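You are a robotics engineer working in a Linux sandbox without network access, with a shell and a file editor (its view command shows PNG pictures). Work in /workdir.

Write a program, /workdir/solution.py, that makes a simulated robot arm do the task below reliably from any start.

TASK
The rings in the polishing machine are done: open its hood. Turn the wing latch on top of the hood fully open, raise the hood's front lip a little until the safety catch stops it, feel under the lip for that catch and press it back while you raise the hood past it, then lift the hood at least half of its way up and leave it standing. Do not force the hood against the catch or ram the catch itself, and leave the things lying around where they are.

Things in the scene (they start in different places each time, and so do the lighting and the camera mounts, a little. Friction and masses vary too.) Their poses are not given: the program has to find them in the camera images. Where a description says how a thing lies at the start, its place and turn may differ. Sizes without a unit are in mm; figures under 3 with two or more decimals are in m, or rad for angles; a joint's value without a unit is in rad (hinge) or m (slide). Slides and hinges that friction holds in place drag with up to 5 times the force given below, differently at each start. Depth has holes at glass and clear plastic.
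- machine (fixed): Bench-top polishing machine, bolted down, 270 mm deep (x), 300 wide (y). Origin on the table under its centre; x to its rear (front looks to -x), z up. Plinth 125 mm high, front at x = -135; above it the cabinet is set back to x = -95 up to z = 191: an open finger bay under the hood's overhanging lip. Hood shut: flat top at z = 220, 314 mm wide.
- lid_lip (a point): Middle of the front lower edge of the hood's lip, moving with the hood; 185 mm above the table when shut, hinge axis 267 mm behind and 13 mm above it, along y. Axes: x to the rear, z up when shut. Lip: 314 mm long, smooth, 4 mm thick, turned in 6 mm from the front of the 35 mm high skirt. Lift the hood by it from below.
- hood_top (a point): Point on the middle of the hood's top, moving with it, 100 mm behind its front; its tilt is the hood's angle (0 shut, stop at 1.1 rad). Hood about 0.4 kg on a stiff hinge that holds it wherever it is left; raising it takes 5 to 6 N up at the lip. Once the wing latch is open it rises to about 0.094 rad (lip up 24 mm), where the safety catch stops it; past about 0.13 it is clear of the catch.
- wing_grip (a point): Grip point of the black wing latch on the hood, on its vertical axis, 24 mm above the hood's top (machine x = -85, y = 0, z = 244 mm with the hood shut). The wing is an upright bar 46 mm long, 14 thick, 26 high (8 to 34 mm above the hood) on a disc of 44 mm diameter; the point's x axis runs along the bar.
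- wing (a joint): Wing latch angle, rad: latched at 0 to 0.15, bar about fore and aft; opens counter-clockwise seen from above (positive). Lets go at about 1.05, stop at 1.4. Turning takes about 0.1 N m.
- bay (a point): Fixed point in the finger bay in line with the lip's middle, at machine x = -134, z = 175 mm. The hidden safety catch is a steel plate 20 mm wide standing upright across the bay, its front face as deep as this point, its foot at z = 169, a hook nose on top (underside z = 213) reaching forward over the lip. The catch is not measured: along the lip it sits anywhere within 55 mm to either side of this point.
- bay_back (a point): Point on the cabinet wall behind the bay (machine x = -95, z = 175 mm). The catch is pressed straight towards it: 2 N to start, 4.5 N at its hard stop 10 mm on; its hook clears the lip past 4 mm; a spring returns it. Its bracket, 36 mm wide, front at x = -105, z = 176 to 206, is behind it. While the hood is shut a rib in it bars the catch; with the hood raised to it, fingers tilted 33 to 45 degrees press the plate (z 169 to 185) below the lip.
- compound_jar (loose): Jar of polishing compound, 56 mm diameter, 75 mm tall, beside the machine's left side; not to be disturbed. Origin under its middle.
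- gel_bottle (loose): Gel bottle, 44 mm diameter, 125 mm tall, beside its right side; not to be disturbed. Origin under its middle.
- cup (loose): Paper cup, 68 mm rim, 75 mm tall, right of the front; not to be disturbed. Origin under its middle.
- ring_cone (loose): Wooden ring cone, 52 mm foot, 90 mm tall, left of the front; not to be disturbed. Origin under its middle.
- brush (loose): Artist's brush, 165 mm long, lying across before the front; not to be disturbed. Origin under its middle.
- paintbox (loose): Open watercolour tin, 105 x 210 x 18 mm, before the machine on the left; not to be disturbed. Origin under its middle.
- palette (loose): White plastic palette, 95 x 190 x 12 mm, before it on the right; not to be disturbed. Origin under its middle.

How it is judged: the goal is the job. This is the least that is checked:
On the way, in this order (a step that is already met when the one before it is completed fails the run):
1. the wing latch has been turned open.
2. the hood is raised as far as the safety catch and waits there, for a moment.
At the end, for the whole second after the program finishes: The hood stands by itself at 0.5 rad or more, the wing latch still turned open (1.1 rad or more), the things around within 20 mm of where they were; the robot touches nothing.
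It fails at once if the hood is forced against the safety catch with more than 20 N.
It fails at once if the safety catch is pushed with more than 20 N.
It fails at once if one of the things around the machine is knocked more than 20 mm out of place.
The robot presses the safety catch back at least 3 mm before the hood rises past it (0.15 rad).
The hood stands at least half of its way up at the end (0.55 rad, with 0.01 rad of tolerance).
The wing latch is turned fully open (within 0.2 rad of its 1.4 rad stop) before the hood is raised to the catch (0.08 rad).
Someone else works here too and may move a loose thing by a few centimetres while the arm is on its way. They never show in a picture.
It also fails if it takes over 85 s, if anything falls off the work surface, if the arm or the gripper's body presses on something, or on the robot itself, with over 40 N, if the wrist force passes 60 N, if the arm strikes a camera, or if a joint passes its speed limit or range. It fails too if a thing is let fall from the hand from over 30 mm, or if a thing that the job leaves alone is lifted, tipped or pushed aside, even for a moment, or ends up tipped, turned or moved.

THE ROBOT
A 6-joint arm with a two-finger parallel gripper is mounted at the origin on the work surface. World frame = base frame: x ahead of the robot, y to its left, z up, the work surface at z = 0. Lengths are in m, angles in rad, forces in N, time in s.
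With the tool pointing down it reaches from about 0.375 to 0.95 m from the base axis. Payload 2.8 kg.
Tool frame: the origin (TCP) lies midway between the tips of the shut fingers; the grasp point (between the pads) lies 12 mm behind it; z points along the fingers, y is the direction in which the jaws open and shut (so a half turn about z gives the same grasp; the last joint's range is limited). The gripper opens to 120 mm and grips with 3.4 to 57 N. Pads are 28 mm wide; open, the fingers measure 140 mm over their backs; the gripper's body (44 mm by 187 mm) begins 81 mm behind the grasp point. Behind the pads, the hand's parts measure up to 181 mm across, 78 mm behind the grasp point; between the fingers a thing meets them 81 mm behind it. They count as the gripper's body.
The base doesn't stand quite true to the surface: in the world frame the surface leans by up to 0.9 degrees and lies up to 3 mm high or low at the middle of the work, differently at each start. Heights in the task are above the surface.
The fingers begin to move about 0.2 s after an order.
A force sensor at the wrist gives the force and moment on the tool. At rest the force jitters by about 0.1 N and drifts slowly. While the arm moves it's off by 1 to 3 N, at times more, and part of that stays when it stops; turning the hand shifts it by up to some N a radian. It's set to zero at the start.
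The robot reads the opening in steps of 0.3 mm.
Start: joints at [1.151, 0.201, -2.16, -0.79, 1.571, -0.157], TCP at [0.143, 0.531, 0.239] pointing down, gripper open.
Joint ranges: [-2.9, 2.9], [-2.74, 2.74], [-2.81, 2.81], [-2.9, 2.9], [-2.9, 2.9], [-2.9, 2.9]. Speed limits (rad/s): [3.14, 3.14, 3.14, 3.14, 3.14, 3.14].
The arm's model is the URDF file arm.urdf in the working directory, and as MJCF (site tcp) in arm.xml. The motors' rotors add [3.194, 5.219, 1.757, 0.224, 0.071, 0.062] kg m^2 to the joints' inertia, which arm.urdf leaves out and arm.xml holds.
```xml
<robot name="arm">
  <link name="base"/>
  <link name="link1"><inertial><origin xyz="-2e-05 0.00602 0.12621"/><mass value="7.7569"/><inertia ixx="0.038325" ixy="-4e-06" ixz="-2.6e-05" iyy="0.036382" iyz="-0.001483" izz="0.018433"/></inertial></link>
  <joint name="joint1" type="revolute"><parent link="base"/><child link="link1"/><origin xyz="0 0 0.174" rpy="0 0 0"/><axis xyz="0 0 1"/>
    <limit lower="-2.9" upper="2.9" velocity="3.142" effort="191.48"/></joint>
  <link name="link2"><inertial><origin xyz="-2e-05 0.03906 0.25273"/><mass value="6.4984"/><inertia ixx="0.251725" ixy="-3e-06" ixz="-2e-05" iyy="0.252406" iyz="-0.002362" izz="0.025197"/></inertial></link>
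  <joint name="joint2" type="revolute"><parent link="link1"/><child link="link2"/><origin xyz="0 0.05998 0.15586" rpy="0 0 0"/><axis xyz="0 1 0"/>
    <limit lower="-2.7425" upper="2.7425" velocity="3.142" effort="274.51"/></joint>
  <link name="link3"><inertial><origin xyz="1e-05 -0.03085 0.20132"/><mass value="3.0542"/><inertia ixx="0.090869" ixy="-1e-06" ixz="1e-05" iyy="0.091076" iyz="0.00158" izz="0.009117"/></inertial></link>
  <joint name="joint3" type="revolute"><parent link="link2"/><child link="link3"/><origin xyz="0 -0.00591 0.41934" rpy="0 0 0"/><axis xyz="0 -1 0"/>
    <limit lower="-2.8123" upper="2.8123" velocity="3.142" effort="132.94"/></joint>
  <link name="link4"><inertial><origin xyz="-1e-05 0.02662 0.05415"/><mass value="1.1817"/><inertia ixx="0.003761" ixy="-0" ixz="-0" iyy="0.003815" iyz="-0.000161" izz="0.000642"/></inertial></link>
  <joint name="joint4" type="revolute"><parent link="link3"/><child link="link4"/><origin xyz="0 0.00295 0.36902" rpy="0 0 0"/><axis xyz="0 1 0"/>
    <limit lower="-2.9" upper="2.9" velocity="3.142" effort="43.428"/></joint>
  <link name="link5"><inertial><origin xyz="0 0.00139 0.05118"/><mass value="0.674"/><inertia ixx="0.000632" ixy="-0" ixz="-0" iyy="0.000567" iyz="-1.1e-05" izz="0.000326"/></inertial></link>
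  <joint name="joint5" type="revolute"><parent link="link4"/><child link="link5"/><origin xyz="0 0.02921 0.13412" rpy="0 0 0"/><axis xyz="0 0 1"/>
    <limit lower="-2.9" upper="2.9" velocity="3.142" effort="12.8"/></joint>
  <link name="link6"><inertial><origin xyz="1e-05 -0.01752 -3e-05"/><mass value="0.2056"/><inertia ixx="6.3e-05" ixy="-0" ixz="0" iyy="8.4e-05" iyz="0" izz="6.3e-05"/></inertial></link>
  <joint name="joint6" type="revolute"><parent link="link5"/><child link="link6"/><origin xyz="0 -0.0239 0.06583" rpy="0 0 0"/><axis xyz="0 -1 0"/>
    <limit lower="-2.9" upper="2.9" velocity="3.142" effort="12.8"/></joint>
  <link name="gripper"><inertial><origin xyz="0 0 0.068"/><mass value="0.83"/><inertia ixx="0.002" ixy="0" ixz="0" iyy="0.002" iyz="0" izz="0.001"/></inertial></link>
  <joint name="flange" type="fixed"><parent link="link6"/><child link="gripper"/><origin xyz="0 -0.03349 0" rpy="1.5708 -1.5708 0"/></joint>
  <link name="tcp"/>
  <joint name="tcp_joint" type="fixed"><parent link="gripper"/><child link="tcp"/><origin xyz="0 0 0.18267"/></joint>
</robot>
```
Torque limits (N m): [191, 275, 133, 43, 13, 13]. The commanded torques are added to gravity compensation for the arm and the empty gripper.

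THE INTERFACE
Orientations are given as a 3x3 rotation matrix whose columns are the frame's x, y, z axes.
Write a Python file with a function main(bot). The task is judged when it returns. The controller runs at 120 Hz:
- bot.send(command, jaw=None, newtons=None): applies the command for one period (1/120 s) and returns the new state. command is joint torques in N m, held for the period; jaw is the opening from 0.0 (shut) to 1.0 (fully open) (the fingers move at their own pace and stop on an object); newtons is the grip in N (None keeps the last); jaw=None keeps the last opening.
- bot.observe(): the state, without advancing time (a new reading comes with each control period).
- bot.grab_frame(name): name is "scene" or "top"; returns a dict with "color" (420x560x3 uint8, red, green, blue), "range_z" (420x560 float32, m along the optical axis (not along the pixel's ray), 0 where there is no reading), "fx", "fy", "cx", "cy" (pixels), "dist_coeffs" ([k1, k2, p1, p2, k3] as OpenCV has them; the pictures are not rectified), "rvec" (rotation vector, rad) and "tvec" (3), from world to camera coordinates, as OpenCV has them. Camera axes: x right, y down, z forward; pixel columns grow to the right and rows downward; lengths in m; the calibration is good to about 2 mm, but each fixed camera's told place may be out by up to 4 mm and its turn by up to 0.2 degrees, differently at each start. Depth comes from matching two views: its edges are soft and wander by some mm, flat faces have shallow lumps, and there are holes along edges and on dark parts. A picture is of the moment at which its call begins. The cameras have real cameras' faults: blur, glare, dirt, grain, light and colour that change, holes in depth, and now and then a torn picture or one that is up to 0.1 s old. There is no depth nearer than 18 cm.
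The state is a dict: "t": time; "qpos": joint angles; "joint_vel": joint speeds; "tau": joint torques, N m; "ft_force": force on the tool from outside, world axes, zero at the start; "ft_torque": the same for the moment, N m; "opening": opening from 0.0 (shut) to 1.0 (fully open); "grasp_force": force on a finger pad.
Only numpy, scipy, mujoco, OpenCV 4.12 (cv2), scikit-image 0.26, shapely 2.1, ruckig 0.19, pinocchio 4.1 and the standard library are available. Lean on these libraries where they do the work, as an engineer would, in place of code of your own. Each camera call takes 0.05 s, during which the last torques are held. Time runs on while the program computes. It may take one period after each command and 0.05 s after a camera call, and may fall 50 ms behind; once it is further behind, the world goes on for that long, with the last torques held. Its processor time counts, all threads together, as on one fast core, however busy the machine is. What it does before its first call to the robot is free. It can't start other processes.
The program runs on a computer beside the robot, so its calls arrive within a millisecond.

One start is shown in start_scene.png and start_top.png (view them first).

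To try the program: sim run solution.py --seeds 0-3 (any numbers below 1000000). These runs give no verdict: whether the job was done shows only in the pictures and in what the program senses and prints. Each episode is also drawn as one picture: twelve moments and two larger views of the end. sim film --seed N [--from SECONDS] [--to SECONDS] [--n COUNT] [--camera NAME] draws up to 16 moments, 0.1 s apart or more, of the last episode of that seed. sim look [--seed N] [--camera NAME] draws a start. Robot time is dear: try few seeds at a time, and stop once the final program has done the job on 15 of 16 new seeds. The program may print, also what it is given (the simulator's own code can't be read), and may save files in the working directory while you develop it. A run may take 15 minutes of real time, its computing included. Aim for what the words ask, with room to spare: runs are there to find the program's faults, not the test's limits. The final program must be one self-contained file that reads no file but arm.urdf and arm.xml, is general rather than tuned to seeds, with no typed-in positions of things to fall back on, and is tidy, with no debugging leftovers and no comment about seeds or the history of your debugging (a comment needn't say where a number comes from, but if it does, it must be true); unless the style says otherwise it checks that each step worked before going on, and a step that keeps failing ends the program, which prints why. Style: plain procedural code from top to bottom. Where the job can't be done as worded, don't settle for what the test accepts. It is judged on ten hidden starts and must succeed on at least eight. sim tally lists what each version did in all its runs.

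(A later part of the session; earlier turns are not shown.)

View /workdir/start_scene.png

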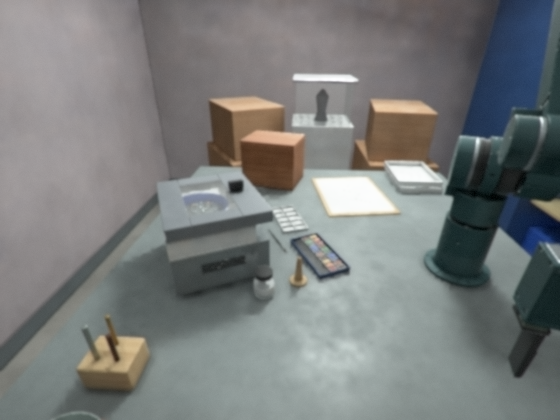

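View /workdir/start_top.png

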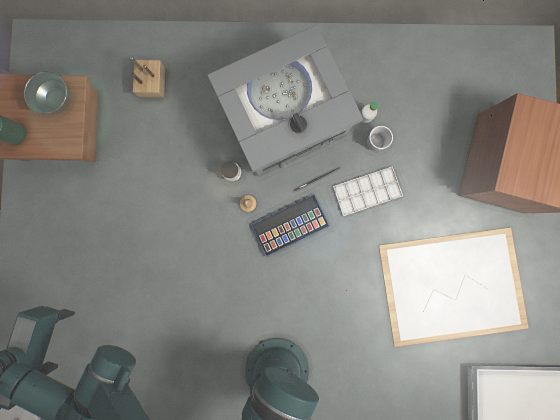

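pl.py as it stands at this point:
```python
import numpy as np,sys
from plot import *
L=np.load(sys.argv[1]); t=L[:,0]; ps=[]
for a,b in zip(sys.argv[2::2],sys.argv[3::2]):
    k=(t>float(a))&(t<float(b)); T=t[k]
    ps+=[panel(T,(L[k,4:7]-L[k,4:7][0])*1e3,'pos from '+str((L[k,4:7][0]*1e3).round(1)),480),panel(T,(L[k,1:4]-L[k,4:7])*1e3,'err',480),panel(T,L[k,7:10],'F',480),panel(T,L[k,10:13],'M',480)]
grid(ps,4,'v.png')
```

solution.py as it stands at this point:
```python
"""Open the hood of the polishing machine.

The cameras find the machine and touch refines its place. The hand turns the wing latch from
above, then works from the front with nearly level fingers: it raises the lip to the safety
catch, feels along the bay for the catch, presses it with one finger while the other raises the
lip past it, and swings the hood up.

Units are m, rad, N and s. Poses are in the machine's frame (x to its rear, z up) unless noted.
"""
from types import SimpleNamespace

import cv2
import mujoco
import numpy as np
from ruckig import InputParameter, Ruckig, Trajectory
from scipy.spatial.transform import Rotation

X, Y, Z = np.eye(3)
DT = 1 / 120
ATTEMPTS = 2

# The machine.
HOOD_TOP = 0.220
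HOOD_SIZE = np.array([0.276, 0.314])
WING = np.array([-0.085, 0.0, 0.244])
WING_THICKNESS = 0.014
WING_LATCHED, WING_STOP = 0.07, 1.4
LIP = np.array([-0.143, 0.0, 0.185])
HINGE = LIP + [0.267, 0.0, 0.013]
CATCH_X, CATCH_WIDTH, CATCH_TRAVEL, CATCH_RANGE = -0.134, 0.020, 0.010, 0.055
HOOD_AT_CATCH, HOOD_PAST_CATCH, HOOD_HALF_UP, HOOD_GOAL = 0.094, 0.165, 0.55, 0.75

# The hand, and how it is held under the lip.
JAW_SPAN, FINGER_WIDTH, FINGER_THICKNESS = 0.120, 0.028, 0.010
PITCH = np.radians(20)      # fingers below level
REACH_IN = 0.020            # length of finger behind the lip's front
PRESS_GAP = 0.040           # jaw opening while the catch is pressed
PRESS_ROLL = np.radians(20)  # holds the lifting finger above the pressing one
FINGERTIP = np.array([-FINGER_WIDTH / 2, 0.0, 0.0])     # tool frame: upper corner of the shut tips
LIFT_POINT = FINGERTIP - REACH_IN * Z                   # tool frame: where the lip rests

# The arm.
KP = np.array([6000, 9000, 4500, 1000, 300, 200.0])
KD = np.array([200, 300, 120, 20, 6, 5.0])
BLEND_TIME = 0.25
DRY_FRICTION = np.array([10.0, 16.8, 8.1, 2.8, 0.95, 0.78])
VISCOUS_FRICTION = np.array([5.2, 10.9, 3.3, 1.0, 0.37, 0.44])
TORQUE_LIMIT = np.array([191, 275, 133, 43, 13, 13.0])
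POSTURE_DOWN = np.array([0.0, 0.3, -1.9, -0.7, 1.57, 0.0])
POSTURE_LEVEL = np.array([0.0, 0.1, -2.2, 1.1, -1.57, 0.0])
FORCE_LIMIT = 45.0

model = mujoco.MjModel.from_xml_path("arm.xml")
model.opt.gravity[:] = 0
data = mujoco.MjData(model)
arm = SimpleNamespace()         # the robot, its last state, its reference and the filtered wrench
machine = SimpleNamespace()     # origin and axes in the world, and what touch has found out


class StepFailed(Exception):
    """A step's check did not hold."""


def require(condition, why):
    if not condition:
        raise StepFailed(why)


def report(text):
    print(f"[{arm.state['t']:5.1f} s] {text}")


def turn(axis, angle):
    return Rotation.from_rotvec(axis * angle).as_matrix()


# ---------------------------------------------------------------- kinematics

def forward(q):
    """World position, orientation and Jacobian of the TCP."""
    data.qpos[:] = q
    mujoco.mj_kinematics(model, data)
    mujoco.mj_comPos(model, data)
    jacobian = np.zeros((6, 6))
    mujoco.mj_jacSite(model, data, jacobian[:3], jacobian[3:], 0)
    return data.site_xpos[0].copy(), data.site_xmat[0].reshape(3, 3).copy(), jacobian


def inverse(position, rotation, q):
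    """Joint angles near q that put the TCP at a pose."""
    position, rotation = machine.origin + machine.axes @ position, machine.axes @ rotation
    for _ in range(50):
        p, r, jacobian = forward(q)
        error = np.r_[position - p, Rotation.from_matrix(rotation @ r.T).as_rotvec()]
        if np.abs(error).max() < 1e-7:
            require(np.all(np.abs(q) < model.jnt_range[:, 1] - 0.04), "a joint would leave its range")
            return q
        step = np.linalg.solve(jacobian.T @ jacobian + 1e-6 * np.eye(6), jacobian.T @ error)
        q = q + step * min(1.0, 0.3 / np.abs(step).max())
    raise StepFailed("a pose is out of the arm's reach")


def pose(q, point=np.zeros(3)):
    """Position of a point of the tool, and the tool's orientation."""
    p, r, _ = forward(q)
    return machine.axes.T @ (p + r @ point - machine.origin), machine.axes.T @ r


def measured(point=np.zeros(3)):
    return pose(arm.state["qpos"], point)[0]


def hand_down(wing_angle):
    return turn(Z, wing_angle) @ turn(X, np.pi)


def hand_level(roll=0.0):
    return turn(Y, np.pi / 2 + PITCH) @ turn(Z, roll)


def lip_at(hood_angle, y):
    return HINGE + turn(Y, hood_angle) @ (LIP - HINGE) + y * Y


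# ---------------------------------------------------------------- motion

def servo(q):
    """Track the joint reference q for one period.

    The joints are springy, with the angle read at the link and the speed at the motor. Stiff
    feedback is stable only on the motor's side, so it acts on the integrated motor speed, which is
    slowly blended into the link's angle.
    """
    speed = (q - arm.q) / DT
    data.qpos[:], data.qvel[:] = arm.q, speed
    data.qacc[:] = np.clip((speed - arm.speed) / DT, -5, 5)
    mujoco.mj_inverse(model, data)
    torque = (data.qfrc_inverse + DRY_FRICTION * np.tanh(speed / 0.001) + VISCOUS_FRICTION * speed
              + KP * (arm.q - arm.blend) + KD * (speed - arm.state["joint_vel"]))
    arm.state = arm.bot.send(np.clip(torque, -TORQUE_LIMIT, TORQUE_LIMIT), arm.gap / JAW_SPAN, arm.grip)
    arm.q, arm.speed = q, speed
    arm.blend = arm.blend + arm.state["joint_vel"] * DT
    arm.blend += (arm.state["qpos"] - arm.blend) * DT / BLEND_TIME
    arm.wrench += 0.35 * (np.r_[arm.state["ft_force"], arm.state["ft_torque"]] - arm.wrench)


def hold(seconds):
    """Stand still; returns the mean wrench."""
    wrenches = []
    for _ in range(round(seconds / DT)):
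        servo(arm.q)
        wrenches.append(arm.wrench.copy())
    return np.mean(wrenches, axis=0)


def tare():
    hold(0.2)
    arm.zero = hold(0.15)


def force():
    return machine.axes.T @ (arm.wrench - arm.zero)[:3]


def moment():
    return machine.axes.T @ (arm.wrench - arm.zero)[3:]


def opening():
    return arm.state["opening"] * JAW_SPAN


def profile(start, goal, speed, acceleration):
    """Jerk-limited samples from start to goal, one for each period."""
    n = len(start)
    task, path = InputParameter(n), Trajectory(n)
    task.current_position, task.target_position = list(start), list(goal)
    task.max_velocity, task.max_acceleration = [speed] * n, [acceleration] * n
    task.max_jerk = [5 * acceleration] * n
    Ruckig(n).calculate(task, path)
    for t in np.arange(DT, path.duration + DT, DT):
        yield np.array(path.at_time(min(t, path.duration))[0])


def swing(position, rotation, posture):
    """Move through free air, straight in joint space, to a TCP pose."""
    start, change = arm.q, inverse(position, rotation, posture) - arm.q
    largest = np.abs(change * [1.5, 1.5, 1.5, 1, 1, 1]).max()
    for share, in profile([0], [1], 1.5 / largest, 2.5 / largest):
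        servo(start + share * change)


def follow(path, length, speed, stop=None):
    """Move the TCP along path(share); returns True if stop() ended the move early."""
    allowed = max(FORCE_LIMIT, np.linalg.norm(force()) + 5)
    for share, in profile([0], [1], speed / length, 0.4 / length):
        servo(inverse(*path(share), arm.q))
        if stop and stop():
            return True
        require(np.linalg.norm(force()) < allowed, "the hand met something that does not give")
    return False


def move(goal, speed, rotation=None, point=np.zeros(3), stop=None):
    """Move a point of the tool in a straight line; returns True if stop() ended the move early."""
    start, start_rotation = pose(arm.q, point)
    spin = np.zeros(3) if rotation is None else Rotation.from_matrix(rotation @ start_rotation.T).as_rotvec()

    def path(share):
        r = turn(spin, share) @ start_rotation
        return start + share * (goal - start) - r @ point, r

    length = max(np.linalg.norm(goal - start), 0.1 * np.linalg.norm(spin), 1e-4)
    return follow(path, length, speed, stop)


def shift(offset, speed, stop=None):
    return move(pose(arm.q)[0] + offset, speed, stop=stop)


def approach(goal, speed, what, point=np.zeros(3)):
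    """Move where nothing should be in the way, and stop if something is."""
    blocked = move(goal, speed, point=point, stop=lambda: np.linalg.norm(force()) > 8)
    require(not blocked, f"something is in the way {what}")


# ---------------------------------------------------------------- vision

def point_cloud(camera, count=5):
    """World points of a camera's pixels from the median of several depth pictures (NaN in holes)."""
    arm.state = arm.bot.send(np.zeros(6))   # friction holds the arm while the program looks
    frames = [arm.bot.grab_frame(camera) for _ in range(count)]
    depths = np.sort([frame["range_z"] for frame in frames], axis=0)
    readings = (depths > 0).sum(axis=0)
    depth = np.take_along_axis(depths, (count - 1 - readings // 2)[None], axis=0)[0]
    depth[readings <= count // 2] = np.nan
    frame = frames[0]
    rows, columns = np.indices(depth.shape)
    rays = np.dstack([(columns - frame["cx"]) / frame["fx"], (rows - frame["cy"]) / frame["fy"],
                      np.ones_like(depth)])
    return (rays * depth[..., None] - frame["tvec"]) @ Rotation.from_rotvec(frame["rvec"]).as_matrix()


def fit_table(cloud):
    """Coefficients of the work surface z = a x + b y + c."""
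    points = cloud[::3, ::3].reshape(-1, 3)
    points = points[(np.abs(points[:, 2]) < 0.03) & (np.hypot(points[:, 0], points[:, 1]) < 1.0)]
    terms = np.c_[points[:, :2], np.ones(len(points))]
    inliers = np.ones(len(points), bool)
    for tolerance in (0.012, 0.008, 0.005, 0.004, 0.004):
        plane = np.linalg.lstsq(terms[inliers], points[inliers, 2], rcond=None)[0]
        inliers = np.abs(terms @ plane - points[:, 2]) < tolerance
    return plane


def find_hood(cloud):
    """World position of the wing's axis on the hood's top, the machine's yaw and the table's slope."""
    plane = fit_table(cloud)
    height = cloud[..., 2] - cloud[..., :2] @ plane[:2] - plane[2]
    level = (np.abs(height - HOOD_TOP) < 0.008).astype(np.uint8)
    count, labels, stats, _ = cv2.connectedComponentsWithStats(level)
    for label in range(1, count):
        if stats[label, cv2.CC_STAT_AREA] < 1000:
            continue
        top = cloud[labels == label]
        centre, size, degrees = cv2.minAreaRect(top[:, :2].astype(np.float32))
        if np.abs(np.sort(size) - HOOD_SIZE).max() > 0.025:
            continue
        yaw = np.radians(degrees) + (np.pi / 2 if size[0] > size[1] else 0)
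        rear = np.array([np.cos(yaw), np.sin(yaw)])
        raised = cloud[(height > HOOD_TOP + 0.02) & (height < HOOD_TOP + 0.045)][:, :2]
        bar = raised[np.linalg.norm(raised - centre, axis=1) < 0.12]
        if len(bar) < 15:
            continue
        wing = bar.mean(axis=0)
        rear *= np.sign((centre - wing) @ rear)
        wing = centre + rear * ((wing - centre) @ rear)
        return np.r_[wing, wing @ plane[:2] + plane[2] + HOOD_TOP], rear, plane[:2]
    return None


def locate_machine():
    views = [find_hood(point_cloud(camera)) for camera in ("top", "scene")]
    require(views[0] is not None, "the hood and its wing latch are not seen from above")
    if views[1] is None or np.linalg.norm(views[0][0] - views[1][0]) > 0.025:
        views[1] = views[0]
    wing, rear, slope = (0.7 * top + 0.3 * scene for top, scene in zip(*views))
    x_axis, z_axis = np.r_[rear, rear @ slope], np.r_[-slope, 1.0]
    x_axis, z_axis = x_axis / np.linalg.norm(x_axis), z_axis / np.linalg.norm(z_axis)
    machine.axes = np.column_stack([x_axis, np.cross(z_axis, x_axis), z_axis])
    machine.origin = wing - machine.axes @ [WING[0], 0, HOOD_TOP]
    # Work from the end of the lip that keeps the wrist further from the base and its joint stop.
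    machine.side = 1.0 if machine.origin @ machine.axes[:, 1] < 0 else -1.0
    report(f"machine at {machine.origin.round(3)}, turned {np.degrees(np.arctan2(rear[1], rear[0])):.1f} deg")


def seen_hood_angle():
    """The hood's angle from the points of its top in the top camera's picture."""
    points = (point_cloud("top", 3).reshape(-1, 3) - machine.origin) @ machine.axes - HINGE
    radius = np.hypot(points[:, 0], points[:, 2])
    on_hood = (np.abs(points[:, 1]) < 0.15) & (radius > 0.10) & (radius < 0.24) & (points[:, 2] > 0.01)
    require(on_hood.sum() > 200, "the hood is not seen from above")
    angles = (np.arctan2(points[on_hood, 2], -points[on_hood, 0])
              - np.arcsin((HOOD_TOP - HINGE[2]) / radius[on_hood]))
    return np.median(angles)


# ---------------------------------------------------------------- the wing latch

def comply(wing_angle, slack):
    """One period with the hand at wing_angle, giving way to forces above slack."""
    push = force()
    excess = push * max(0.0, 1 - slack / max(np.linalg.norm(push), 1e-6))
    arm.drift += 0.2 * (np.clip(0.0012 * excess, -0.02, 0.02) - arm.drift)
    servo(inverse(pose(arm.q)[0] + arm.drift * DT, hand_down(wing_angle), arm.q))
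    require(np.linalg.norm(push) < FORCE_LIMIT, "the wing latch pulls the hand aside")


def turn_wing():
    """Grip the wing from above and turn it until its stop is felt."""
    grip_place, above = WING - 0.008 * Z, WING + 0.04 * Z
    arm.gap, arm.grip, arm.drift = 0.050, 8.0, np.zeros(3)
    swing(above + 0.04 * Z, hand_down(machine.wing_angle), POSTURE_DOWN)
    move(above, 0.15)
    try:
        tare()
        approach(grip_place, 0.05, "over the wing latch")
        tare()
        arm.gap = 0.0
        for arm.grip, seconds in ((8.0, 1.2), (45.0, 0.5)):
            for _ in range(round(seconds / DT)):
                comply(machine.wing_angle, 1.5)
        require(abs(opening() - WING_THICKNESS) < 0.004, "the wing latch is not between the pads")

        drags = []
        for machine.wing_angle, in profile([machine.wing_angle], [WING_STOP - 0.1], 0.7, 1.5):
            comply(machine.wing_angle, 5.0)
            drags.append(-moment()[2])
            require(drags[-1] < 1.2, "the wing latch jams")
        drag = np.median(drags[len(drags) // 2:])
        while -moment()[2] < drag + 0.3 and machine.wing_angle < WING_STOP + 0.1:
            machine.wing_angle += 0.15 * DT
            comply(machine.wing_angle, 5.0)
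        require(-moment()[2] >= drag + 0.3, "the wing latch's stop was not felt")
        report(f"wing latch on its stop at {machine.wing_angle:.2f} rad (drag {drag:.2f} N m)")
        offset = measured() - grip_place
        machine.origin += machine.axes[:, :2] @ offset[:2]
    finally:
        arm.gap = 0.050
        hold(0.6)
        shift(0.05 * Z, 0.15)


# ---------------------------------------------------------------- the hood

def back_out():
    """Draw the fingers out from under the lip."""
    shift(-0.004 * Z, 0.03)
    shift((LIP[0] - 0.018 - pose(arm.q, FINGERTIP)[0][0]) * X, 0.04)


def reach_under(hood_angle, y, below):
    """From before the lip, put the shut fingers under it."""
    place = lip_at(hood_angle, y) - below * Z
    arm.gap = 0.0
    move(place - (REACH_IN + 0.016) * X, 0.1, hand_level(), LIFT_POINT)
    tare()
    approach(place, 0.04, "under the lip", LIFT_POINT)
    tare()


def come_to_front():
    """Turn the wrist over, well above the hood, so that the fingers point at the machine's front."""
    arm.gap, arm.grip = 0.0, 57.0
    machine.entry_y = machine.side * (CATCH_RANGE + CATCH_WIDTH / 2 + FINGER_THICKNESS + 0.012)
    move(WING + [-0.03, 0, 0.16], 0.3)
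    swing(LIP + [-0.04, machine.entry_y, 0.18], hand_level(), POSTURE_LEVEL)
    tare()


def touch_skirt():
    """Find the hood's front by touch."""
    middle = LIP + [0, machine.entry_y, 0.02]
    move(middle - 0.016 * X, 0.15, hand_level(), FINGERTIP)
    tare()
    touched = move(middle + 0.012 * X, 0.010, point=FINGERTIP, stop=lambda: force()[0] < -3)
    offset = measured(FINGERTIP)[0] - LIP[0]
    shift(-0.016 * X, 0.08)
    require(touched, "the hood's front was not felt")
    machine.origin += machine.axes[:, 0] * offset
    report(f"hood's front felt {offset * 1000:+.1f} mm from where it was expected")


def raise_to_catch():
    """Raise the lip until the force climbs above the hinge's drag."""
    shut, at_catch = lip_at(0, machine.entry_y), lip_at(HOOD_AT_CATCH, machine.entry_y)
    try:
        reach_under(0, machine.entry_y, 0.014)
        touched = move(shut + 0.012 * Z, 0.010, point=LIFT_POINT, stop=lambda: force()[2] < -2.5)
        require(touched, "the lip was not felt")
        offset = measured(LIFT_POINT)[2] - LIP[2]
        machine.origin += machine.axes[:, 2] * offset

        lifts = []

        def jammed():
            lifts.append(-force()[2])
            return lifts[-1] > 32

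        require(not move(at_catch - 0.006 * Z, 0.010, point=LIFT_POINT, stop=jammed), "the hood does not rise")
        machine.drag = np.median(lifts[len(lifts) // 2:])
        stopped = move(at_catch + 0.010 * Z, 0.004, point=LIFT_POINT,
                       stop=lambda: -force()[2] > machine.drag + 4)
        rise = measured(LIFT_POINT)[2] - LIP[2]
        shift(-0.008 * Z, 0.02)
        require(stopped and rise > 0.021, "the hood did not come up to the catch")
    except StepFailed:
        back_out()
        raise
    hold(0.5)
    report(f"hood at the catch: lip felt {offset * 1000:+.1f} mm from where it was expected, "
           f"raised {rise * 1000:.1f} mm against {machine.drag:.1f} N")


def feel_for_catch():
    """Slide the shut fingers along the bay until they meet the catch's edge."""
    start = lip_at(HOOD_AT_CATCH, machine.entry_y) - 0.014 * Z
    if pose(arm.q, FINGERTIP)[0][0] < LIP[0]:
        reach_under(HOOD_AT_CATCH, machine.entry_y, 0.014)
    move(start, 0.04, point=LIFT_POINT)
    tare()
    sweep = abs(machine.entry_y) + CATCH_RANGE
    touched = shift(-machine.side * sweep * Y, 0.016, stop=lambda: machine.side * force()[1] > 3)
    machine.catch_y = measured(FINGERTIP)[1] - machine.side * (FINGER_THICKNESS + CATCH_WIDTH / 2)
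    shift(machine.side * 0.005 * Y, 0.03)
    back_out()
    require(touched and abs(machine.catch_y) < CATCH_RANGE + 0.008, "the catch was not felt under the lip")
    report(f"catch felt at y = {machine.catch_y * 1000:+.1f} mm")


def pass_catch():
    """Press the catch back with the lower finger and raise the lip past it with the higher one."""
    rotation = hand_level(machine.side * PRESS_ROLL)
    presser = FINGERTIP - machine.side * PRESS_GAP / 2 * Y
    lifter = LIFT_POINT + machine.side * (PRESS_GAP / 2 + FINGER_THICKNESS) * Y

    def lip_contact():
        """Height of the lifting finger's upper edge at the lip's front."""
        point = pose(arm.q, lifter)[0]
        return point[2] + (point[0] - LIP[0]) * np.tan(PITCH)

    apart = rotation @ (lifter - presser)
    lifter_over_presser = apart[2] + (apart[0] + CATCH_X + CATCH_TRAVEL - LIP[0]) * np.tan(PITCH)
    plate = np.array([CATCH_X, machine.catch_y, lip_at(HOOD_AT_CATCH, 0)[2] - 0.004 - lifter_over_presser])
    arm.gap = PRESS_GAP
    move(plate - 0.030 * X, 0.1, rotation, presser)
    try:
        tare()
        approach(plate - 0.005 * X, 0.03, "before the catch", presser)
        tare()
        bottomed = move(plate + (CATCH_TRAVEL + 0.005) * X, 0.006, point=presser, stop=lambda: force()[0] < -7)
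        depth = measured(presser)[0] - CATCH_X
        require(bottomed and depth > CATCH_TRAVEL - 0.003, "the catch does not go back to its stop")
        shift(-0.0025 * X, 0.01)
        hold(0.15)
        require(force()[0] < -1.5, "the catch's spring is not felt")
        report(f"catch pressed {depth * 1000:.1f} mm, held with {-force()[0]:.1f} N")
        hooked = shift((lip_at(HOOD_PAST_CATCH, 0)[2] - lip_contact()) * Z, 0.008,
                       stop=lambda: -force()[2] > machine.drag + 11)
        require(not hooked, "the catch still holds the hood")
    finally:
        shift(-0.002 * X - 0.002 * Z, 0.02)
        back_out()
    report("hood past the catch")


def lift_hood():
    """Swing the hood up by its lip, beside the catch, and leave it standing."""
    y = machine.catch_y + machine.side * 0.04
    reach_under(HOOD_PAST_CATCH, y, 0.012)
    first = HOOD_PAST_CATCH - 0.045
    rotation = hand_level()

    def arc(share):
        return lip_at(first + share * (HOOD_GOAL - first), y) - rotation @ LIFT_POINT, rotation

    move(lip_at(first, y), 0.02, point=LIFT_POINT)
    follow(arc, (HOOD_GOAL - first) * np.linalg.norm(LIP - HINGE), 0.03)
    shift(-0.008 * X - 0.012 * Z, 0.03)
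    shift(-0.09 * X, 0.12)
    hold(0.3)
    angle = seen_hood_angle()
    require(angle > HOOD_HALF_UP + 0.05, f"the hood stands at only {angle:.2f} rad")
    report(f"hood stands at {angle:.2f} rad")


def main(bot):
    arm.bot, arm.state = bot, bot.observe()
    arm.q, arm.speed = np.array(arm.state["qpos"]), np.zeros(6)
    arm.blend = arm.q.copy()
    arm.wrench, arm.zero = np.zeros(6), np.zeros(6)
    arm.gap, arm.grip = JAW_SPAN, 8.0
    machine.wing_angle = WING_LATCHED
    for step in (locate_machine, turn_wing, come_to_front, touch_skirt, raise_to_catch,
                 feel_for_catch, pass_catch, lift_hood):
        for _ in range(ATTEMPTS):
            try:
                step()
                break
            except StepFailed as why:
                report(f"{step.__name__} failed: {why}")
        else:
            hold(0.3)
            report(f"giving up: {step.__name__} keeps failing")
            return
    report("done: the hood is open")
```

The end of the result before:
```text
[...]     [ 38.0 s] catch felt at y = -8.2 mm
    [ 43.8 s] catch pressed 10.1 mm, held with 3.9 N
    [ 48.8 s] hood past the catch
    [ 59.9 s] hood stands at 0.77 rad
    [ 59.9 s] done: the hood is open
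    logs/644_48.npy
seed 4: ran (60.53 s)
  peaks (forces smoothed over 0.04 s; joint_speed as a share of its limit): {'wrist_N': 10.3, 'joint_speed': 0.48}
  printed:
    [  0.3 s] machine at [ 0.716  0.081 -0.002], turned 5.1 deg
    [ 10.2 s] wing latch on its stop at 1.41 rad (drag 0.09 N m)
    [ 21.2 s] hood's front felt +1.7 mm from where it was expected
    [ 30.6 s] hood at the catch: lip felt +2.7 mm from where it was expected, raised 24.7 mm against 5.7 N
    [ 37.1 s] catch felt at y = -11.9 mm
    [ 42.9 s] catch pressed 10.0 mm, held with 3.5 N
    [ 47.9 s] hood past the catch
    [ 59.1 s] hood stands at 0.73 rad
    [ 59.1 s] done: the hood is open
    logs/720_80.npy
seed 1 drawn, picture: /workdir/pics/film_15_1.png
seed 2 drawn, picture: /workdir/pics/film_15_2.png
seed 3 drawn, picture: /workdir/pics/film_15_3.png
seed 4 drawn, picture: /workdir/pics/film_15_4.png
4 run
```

```bash
cd /workdir; python3 pl.py logs/622_185.npy 4 12 19 30 30 40 39 50 49 62
```

View /workdir/v.png

View /workdir/pics/film_15_1.png

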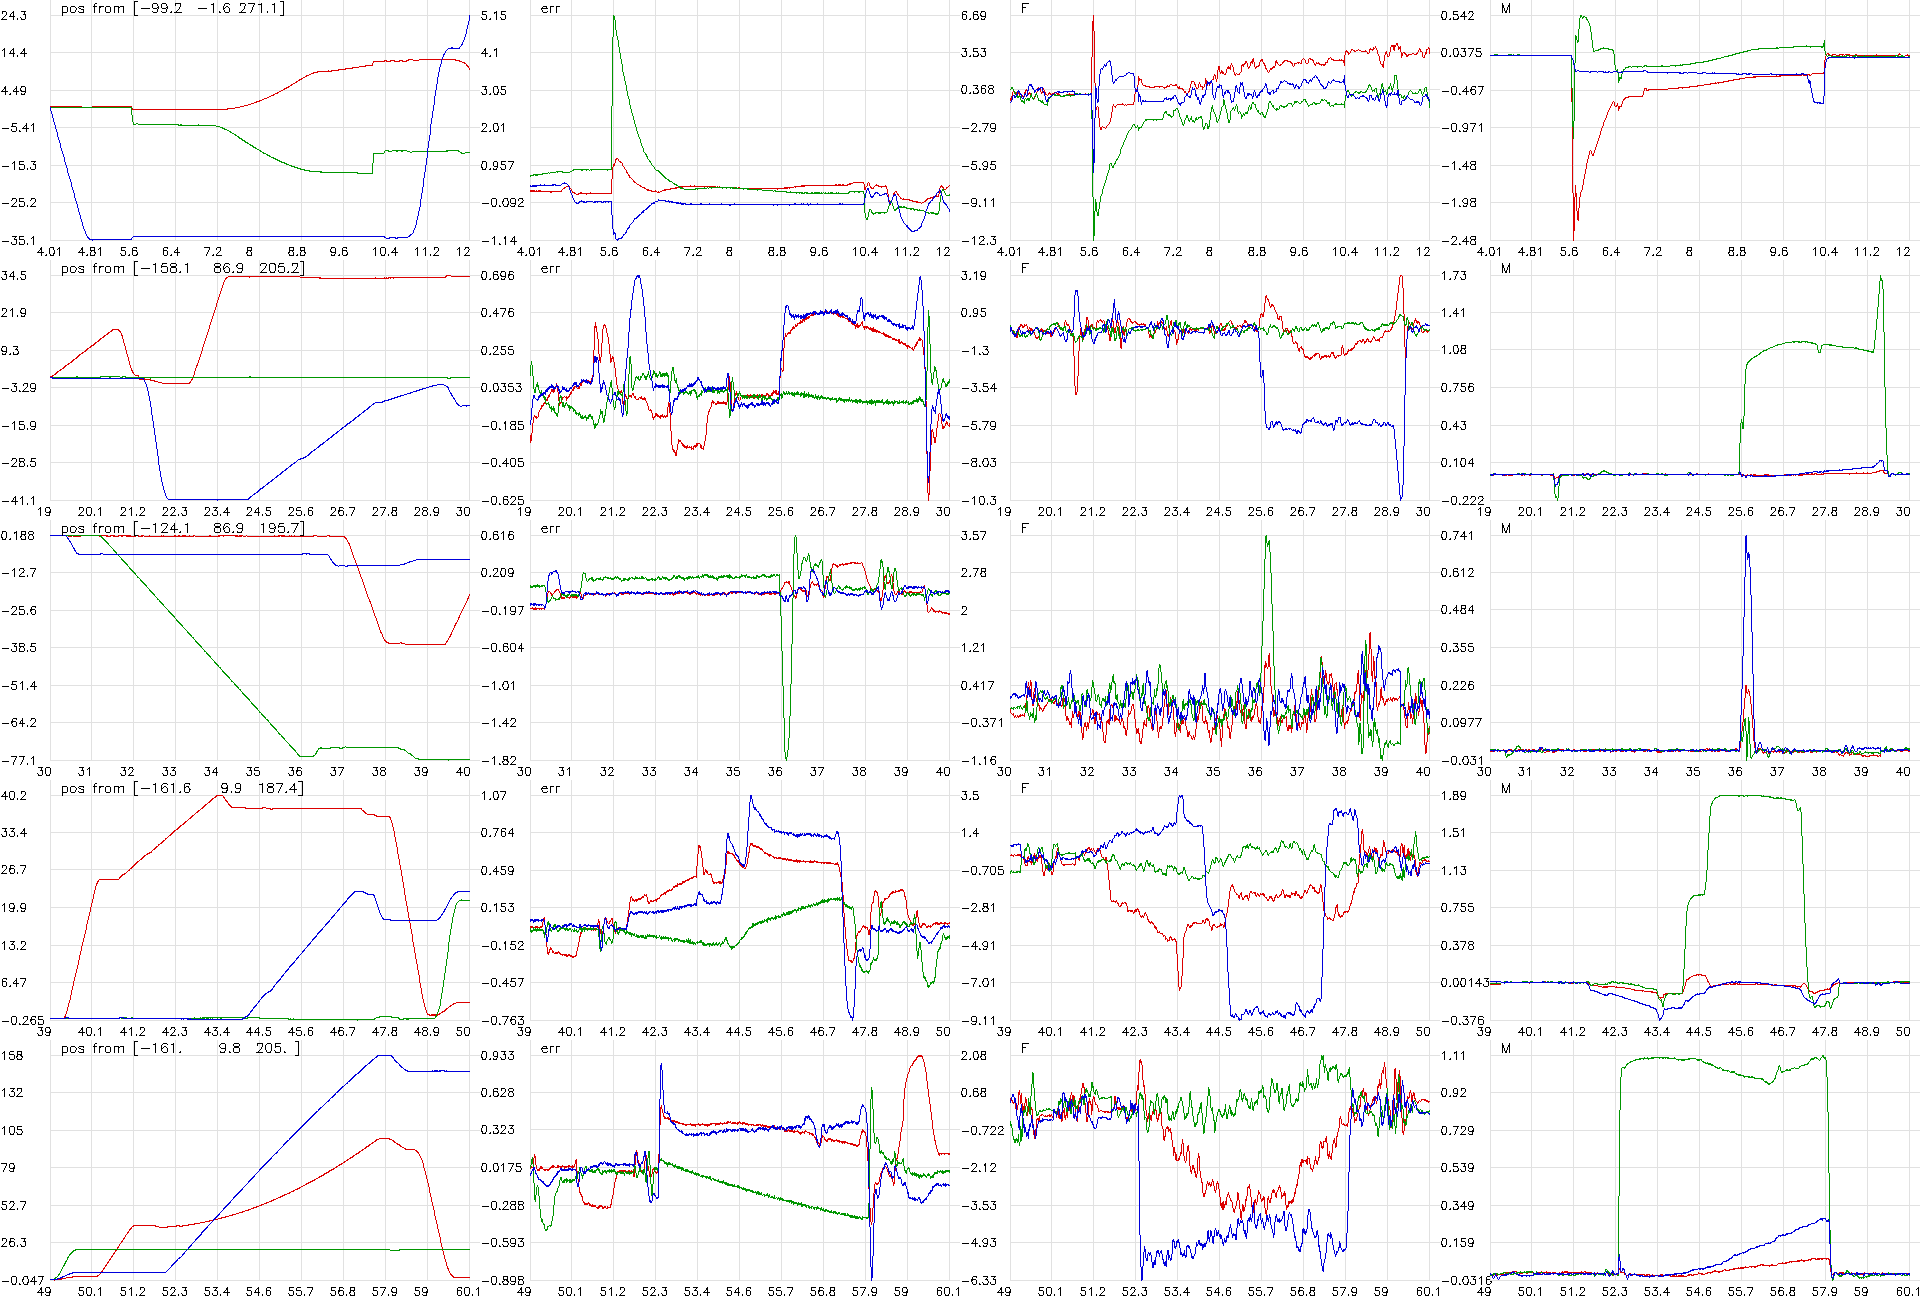

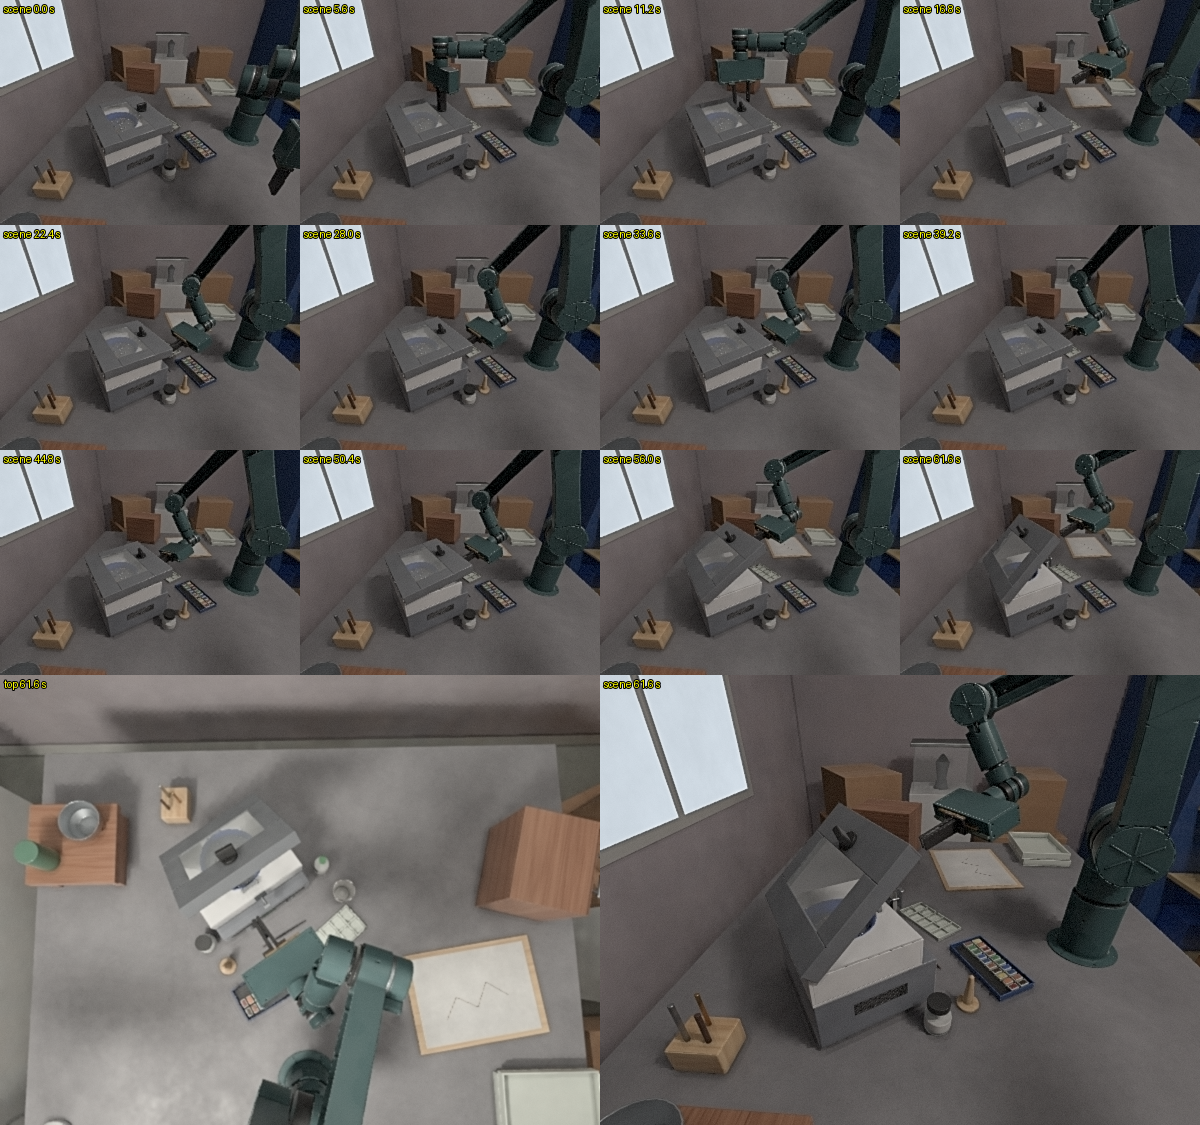

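```bash
cd /workdir; python3 - <<'E'
s=open('solution.py').read()
def between(a,b,new):
    global s
    i=s.index(a); j=s.index(b,i); s=s[:i]+new+s[j:]
def rep(a,b):
    global s
    assert s.count(a)==1,a; s=s.replace(a,b)
between('''    rows, columns = np.indices''','''    return (rays''','''    pixels = np.indices(depth.shape, dtype=np.float32)[::-1].reshape(2, -1).T
    matrix = np.array([[frame["fx"], 0, frame["cx"]], [0, frame["fy"], frame["cy"]], [0, 0, 1]])
    rays = cv2.undistortPoints(pixels[:, None], matrix, frame["dist_coeffs"]).reshape(*depth.shape, 2)
    rays = np.dstack([rays, np.ones_like(depth)])
''')
between('def find_hood','def seen_hood_angle','''def find_hood(cloud):
    """Middle of the hood's top, direction to its rear and the table's slope, in the world; or None."""
    plane = fit_table(cloud)
    height = cloud[..., 2] - cloud[..., :2] @ plane[:2] - plane[2]
    level = np.abs(height - HOOD_TOP) < 0.008
    joined = cv2.morphologyEx(level.astype(np.uint8), cv2.MORPH_CLOSE, np.ones((3, 3), np.uint8))
    _, labels, stats, _ = cv2.connectedComponentsWithStats(joined)
    for label in 1 + np.flatnonzero(stats[1:, cv2.CC_STAT_AREA] > 1000):
        top = cloud[level & (labels == label)]
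        centre, size, degrees = cv2.minAreaRect(top[:, :2].astype(np.float32))
        if np.abs(np.sort(size) - HOOD_SIZE).max() < 0.025:
            yaw = np.radians(degrees) + (np.pi / 2 if size[0] > size[1] else 0)
            rear = np.array([np.cos(yaw), np.sin(yaw)])
            rear *= np.sign(rear @ centre)      # the front is the side that faces the robot
            return np.r_[centre, plane[:2] @ centre + plane[2] + HOOD_TOP], rear, plane[:2]
    return None


def locate_machine():
    """Set the machine's frame from both cameras; the sharper top camera counts for more."""
    top, scene = (find_hood(point_cloud(camera)) for camera in ("top", "scene"))
    require(top or scene, "the hood is not seen")
    top, scene = top or scene, scene or top
    require(np.linalg.norm(top[0] - scene[0]) < 0.03, "the cameras disagree about the hood's place")
    middle, rear, slope = (0.7 * a + 0.3 * b for a, b in zip(top, scene))
    x_axis, z_axis = np.r_[rear, rear @ slope], np.r_[-slope, 1.0]
    x_axis, z_axis = x_axis / np.linalg.norm(x_axis), z_axis / np.linalg.norm(z_axis)
    machine.axes = np.column_stack([x_axis, np.cross(z_axis, x_axis), z_axis])
    machine.origin = middle - machine.axes @ [LIP[0] + HOOD_SIZE[0] / 2, 0, HOOD_TOP]
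    # Work from the end of the lip that keeps the wrist further from its joint stop.
    machine.side = 1.0 if machine.origin @ machine.axes[:, 1] < 0 else -1.0
    machine.entry_y = machine.side * (CATCH_RANGE + CATCH_WIDTH / 2 + FINGER_THICKNESS + 0.012)
    report(f"machine at {machine.origin.round(3)}, turned {np.degrees(np.arctan2(rear[1], rear[0])):.1f} deg")


''')
between('def comply','# ---------------------------------------------------------------- the hood','''def comply(wing_angle, slack):
    """One period with the hand at wing_angle, giving way to forces above slack."""
    push = force()
    excess = push * max(0.0, 1 - slack / max(np.linalg.norm(push), 1e-6))
    arm.drift += 0.2 * (np.clip(0.0012 * excess, -0.02, 0.02) - arm.drift)
    servo(inverse(pose(arm.q)[0] + arm.drift * DT, hand_down(wing_angle), arm.q))
    machine.wing_angle = wing_angle
    require(np.linalg.norm(push) < FORCE_LIMIT, "the wing latch pulls the hand aside")


def grip_wing():
    """Close lightly so that the hand centres itself on the bar, then firmly."""
    arm.gap, arm.drift = 0.0, np.zeros(3)
    for grip, seconds in ((LIGHT_GRIP, 1.2), (FIRM_GRIP, 0.5)):
        arm.grip = grip
        for _ in range(round(seconds / DT)):
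            comply(machine.wing_angle, 1.5)
    require(abs(opening() - WING_THICKNESS) < 0.004, "the wing latch is not between the pads")


def turn_wing():
    """Grip the wing from above and turn it until its stop is felt."""
    grip_place = WING - 0.008 * Z
    arm.gap, arm.grip = WING_GAP, LIGHT_GRIP
    swing(WING + 0.08 * Z, hand_down(machine.wing_angle), POSTURE_DOWN)
    move(WING + 0.04 * Z, 0.15)
    try:
        tare()
        approach(grip_place, 0.05, "over the wing latch")
        tare()
        grip_wing()
        drags = []
        for angle in profile(machine.wing_angle, WING_STOP - 0.1, 0.7, 1.5):
            comply(angle, 5.0)
            drags.append(-moment()[2])
            require(drags[-1] < 1.2, "the wing latch jams")
        drag = np.median(drags[len(drags) // 2:])
        while -moment()[2] < drag + 0.3:
            require(machine.wing_angle < WING_STOP + 0.1, "the wing latch's stop was not felt")
            comply(machine.wing_angle + 0.15 * DT, 5.0)
        require(abs(opening() - WING_THICKNESS) < 0.004, "the wing latch slipped in the grip")
        report(f"wing latch on its stop at {machine.wing_angle:.2f} rad (drag {drag:.2f} N m)")
        # The hand has settled on the wing's axis, which places the machine better than the cameras do.
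        machine.origin += machine.axes[:, :2] @ (measured() - grip_place)[:2]
    finally:
        arm.gap = WING_GAP
        hold(0.6)
        shift(0.05 * Z, 0.15)


''')
between('def profile','def swing','''def profile(start, goal, speed, acceleration):
    """Jerk-limited values from start to goal, one for each period."""
    task, path = InputParameter(1), Trajectory(1)
    task.current_position, task.target_position = [start], [goal]
    task.max_velocity, task.max_acceleration, task.max_jerk = [speed], [acceleration], [5 * acceleration]
    Ruckig(1).calculate(task, path)
    for period in range(1, int(path.duration / DT) + 2):
        yield path.at_time(min(period * DT, path.duration))[0][0]


''')
rep('for share, in profile([0], [1], 1.5','for share in profile(0, 1, 1.5')
rep('for share, in profile([0], [1], speed','for share in profile(0, 1, speed')
rep('''    arm.gap, arm.grip = 0.0, 57.0
    machine.entry_y = machine.side * (CATCH_RANGE + CATCH_WIDTH / 2 + FINGER_THICKNESS + 0.012)
''','''    arm.gap, arm.grip = 0.0, FIRM_GRIP
''')
rep('require(touched, "the hood\'s front was not felt")','require(touched and abs(offset) < 0.008, "the hood\'s front was not felt where it should be")')
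between('def raise_to_catch','def feel_for_catch','''def touch_lip():
    """Find the lip's underside by touch, to one side of where the catch can be."""
    reach_under(0, machine.entry_y, 0.014)
    touched = move(lip_at(0, machine.entry_y) + 0.012 * Z, 0.010, point=LIFT_POINT,
                   stop=lambda: moment()[1] > TOUCH_MOMENT)
    offset = measured(LIFT_POINT)[2] - LIP[2]
    if not touched:
        back_out()
    require(touched, "the lip was not felt")
    machine.origin += machine.axes[:, 2] * offset
    report(f"lip felt {offset * 1000:+.1f} mm from where it was expected")


def start_hood():
    """Raise the lip to just short of the catch, and measure the hinge's drag on the way."""
    lifts = []

    def jammed():
        lifts.append(-force()[2])
        return lifts[-1] > 32

    if move(lip_at(HOOD_AT_CATCH, machine.entry_y) - 0.006 * Z, 0.010, point=LIFT_POINT, stop=jammed):
        shift(-0.008 * Z, 0.02)
        raise StepFailed("the hood does not rise")
    machine.drag = np.median(lifts[len(lifts) // 2:])


def raise_to_catch():
    """Creep on until the force climbs above the hinge's drag, then let the hood wait there."""
    at_catch = lip_at(HOOD_AT_CATCH, machine.entry_y)
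    stopped = move(at_catch + 0.008 * Z, 0.004, point=LIFT_POINT, stop=lambda: -force()[2] > machine.drag + 4)
    height = measured(LIFT_POINT)[2]
    shift(-0.008 * Z, 0.02)
    require(stopped and height > at_catch[2] - 0.0025, "the hood did not stop at the catch")
    hold(0.5)
    report(f"hood at the catch: lip raised {(height - LIP[2]) * 1000:.1f} mm against {machine.drag:.1f} N")


''')
rep('stop=lambda: machine.side * force()[1] > 3)','stop=lambda: machine.side * moment()[2] > TOUCH_MOMENT)')
rep('stop=lambda: force()[0] < -7)','stop=lambda: force()[0] < -8)')
rep('depth > CATCH_TRAVEL - 0.003','depth > CATCH_TRAVEL - 0.0025')
rep('''touch_skirt, raise_to_catch,
                 feel''','''touch_skirt, touch_lip, start_hood,
                 raise_to_catch, feel''')
rep('arm.gap, arm.grip = JAW_SPAN, 8.0','arm.gap, arm.grip = JAW_SPAN, LIGHT_GRIP')
between('PITCH = np','# The arm.','''LIGHT_GRIP, FIRM_GRIP = 8.0, 50.0
WING_GAP = 0.050                # jaw opening over the wing
PITCH = np.radians(20)          # fingers below level
REACH_IN = 0.020                # length of finger behind the lip's front
PRESS_GAP = 0.040               # jaw opening while the catch is pressed
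PRESS_ROLL = np.radians(20)     # holds the lifting finger above the pressing one
TOUCH_MOMENT = 0.45             # about 2 N across the fingertips; the moment is less noisy than the force
FINGERTIP = np.array([-FINGER_WIDTH / 2, 0.0, 0.0])     # tool frame: upper corner of the shut tips
LIFT_POINT = FINGERTIP - REACH_IN * Z                   # tool frame: where the lip rests

''')
rep('''    def lip_contact():
        """Height of the lifting finger's upper edge at the lip's front."""
        point = pose(arm.q, lifter)[0]
        return point[2] + (point[0] - LIP[0]) * np.tan(PITCH)

    apart = rotation @ (lifter - presser)
    lifter_over_presser = apart[2] + (apart[0] + CATCH_X + CATCH_TRAVEL - LIP[0]) * np.tan(PITCH)
    plate = np.array([CATCH_X, machine.catch_y, lip_at(HOOD_AT_CATCH, 0)[2] - 0.004 - lifter_over_presser])
''','''    # Press at the height that leaves the lifting finger just under the lip.
    lifter_over_presser = edge_height((CATCH_X + CATCH_TRAVEL) * X + rotation @ (lifter - presser))
    plate = np.array([CATCH_X, machine.catch_y, lip_at(HOOD_AT_CATCH, 0)[2] - 0.004 - lifter_over_presser])
''')
rep('''        hooked = shift((lip_at(HOOD_PAST_CATCH, 0)[2] - lip_contact()) * Z, 0.008,
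                       stop=lambda: -force()[2] > machine.drag + 11)
''','''        rise = lip_at(HOOD_PAST_CATCH, 0)[2] - edge_height(pose(arm.q, lifter)[0])
        hooked = shift(rise * Z, 0.008, stop=lambda: -force()[2] > machine.drag + 11)
''')
rep('''FINGER_THICKNESS) * Y

    # Press''','''FINGER_THICKNESS) * Y
    # Press''')
rep('''+ y * Y


''','''+ y * Y


def edge_height(point):
    """Height at the lip's front of the finger edge that runs through a point."""
    return point[2] + (point[0] - LIP[0]) * np.tan(PITCH)


''')
open('solution.py','w').write(s)
E
python3 offl.py | cut -c1-110 | head -45; sim run solution.py --seeds 100-103
```

```text
[array([ 0.718, -0.049,  0.228]), array([ 0.713, -0.059,  0.22 ])] 0.5951238910000001
[  0.0 s] machine at [ 0.721 -0.052  0.005], turned -20.7 deg
  side -1.0 hood 0.00498526203817623
[array([0.719, 0.073, 0.221]), array([0.713, 0.074, 0.217])] 0.2737267110000001
[  0.0 s] machine at [ 0.723  0.076 -0.   ], turned 2.4 deg
  side -1.0 hood 0.00832340668935122
[array([0.715, 0.081, 0.217]), array([0.718, 0.081, 0.221])] 0.1847858379999998
[  0.0 s] machine at [ 0.719  0.081 -0.002], turned 5.1 deg
  side -1.0 hood -0.004653151449706516
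[array([0.637, 0.044, 0.224]), array([0.637, 0.041, 0.219])] 0.32375215799999957
[  0.0 s] machine at [0.645 0.045 0.003], turned 17.4 deg
  side 1.0 hood 0.0045382727494918396
[array([0.618, 0.189, 0.219]), array([0.619, 0.181, 0.217])] 0.4167856040000002
[  0.0 s] machine at [ 0.619  0.19  -0.001], turned 33.9 deg
  side 1.0 hood 0.0021239078951346482
[array([0.634, 0.096, 0.222]), array([0.639, 0.097, 0.223])] 0.4875322889999998
[  0.0 s] machine at [0.638 0.098 0.002], turned 20.5 deg
  side 1.0 hood -1.6564394041088115e-05
[array([0.703, 0.05 , 0.221]), array([0.712, 0.046, 0.217])] 0.27663216400000046
[  0.0 s] machine at [ 0.71   0.052 -0.   ], turned 4.3 deg
  side 1.0 hood 0.002057731242044558
[array([0.669, 0.066, 0.222]), array([0.67 , 0.064, 0.223])] 0.40452577599999984
[  0.0 s] machine at [0.676 0.068 0.003], turned 5.4 deg
  side -1.0 hood 0.0010544275838662645
0.6 -20 22 0.302 0.227 [-1.277  0.638 -1.879  1.581 -2.71  -0.911] [-0.703  0.062 -1.831  1.706 -2.255 -0.302]
0.6 0 -22 0.295 0.305 [ 0.371  0.389 -2.072  1.144 -0.871  0.312] [-0.228  0.01  -1.862  1.623 -1.425  0.054] 
0.6 0 0 0.295 0.28 [-0.208  0.13  -2.419  0.948 -1.766 -0.072] [-0.559  0.105 -1.772  1.671 -2.093 -0.211] 0.2
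0.6 0 22 0.296 0.227 [-0.928  0.638 -1.879  1.581 -2.71  -0.911] [-0.354  0.062 -1.831  1.706 -2.255 -0.302] 0
0.6 20 22 0.286 0.227 [-0.579  0.638 -1.879  1.581 -2.71  -0.911] [-0.005  0.062 -1.831  1.706 -2.255 -0.302] 
0.64 -20 22 0.302 0.251 [-1.18   0.616 -1.825  1.509 -2.648 -0.744] [-0.661  0.151 -1.727  1.706 -2.217 -0.278
0.64 0 -22 0.297 0.305 [ 0.328  0.44  -1.98   1.17  -0.909  0.287] [-0.201  0.108 -1.757  1.631 -1.399  0.063]
0.64 0 0 0.295 0.291 [-0.172  0.211 -2.31   0.974 -1.733 -0.059] [-0.499  0.19  -1.668  1.676 -2.037 -0.184] 0
0.64 0 22 0.297 0.251 [-0.831  0.616 -1.825  1.509 -2.648 -0.744] [-0.312  0.151 -1.727  1.706 -2.217 -0.278] 
0.64 20 22 0.286 0.251 [-0.482  0.616 -1.825  1.509 -2.648 -0.744] [ 0.037  0.151 -1.727  1.706 -2.217 -0.278]
0.75 -20 22 0.305 0.276 [-0.988  0.689 -1.581  1.481 -2.502 -0.511] [-0.584  0.4   -1.393  1.769 -2.147 -0.239
0.75 0 -22 0.302 0.305 [ 0.247  0.602 -1.682  1.282 -0.983  0.245] [-0.151  0.37  -1.423  1.706 -1.352  0.081]
0.75 0 0 0.298 0.303 [-0.117  0.413 -1.995  1.085 -1.681 -0.04 ] [-0.385  0.436 -1.33   1.749 -1.931 -0.138] 0
0.75 0 22 0.3 0.276 [-0.639  0.689 -1.581  1.481 -2.502 -0.511] [-0.235  0.4   -1.393  1.769 -2.147 -0.239] 0.
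0.75 20 22 0.292 0.276 [-0.29   0.689 -1.581  1.481 -2.502 -0.511] [ 0.114  0.4   -1.393  1.769 -2.147 -0.239]
seed 100: ran (60.73 s)
  peaks (forces smoothed over 0.04 s; joint_speed as a share of its limit): {'wrist_N': 11.17, 'joint_speed': 0.48}
  printed:
    [  0.3 s] machine at [0.709 0.134 0.001], turned -9.8 deg
    [ 10.1 s] wing latch on its stop at 1.42 rad (drag 0.24 N m)
    [ 20.6 s] hood's front felt +1.5 mm from where it was expected
    [ 24.6 s] lip felt -3.5 mm from where it was expected
    [ 29.4 s] hood at the catch: lip raised 24.7 mm against 6.0 N
    [ 37.3 s] catch felt at y = +10.6 mm
    [ 43.1 s] catch pressed 9.8 mm, held with 3.6 N
    [ 48.1 s] hood past the catch
    [ 59.3 s] hood stands at 0.76 rad
    [ 59.3 s] done: the hood is open
seed 101: ran (64.03 s)
  peaks (forces smoothed over 0.04 s; joint_speed as a share of its limit): {'wrist_N': 10.87, 'joint_speed': 0.48}
  printed:
    [  0.3 s] machine at [ 0.757 -0.084 -0.001], turned -16.5 deg
    [ 10.4 s] wing latch on its stop at 1.41 rad (drag 0.28 N m)
    [ 21.0 s] hood's front felt -0.0 mm from where it was expected
    [ 25.6 s] lip felt +3.2 mm from where it was expected
    [ 30.4 s] hood at the catch: lip raised 24.7 mm against 6.1 N
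    [ 40.4 s] catch felt at y = +43.9 mm
    [ 46.5 s] catch pressed 11.1 mm, held with 4.5 N
    [ 51.4 s] hood past the catch
    [ 62.6 s] hood stands at 0.75 rad
    [ 62.6 s] done: the hood is open
seed 102: ran (61.23 s)
  peaks (forces smoothed over 0.04 s; joint_speed as a share of its limit): {'wrist_N': 9.88, 'joint_speed': 0.48}
  printed:
    [  0.3 s] machine at [ 0.687  0.078 -0.001], turned 15.0 deg
    [ 10.3 s] wing latch on its stop at 1.41 rad (drag 0.31 N m)
    [ 21.2 s] hood's front felt +1.2 mm from where it was expected
    [ 25.4 s] lip felt -0.6 mm from where it was expected
    [ 30.2 s] hood at the catch: lip raised 24.7 mm against 5.5 N
    [ 37.9 s] catch felt at y = -6.5 mm
    [ 43.6 s] catch pressed 9.6 mm, held with 3.9 N
    [ 48.6 s] hood past the catch
    [ 59.8 s] hood stands at 0.77 rad
    [ 59.8 s] done: the hood is open
seed 103: ran (63.71 s, 0.07 s of it while the program computed)
  peaks (forces smoothed over 0.04 s; joint_speed as a share of its limit): {'wrist_N': 10.6, 'joint_speed': 0.48}
  printed:
    [  0.3 s] machine at [ 0.623  0.004 -0.002], turned 2.5 deg
    [ 10.4 s] wing latch on its stop at 1.42 rad (drag 0.08 N m)
    [ 21.2 s] hood's front felt +1.0 mm from where it was expected
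    [ 25.5 s] lip felt +0.2 mm from where it was expected
    [ 30.2 s] hood at the catch: lip raised 24.7 mm against 5.9 N
    [ 40.3 s] catch felt at y = -45.4 mm
    [ 46.1 s] catch pressed 9.9 mm, held with 4.0 N
    [ 51.1 s] hood past the catch
    [ 62.3 s] hood stands at 0.75 rad
    [ 62.3 s] done: the hood is open
seed 100 drawn, picture: /workdir/pics/film_19_100.png
seed 101 drawn, picture: /workdir/pics/film_19_101.png
seed 102 drawn, picture: /workdir/pics/film_19_102.png
seed 103 drawn, picture: /workdir/pics/film_19_103.png
4 run
```

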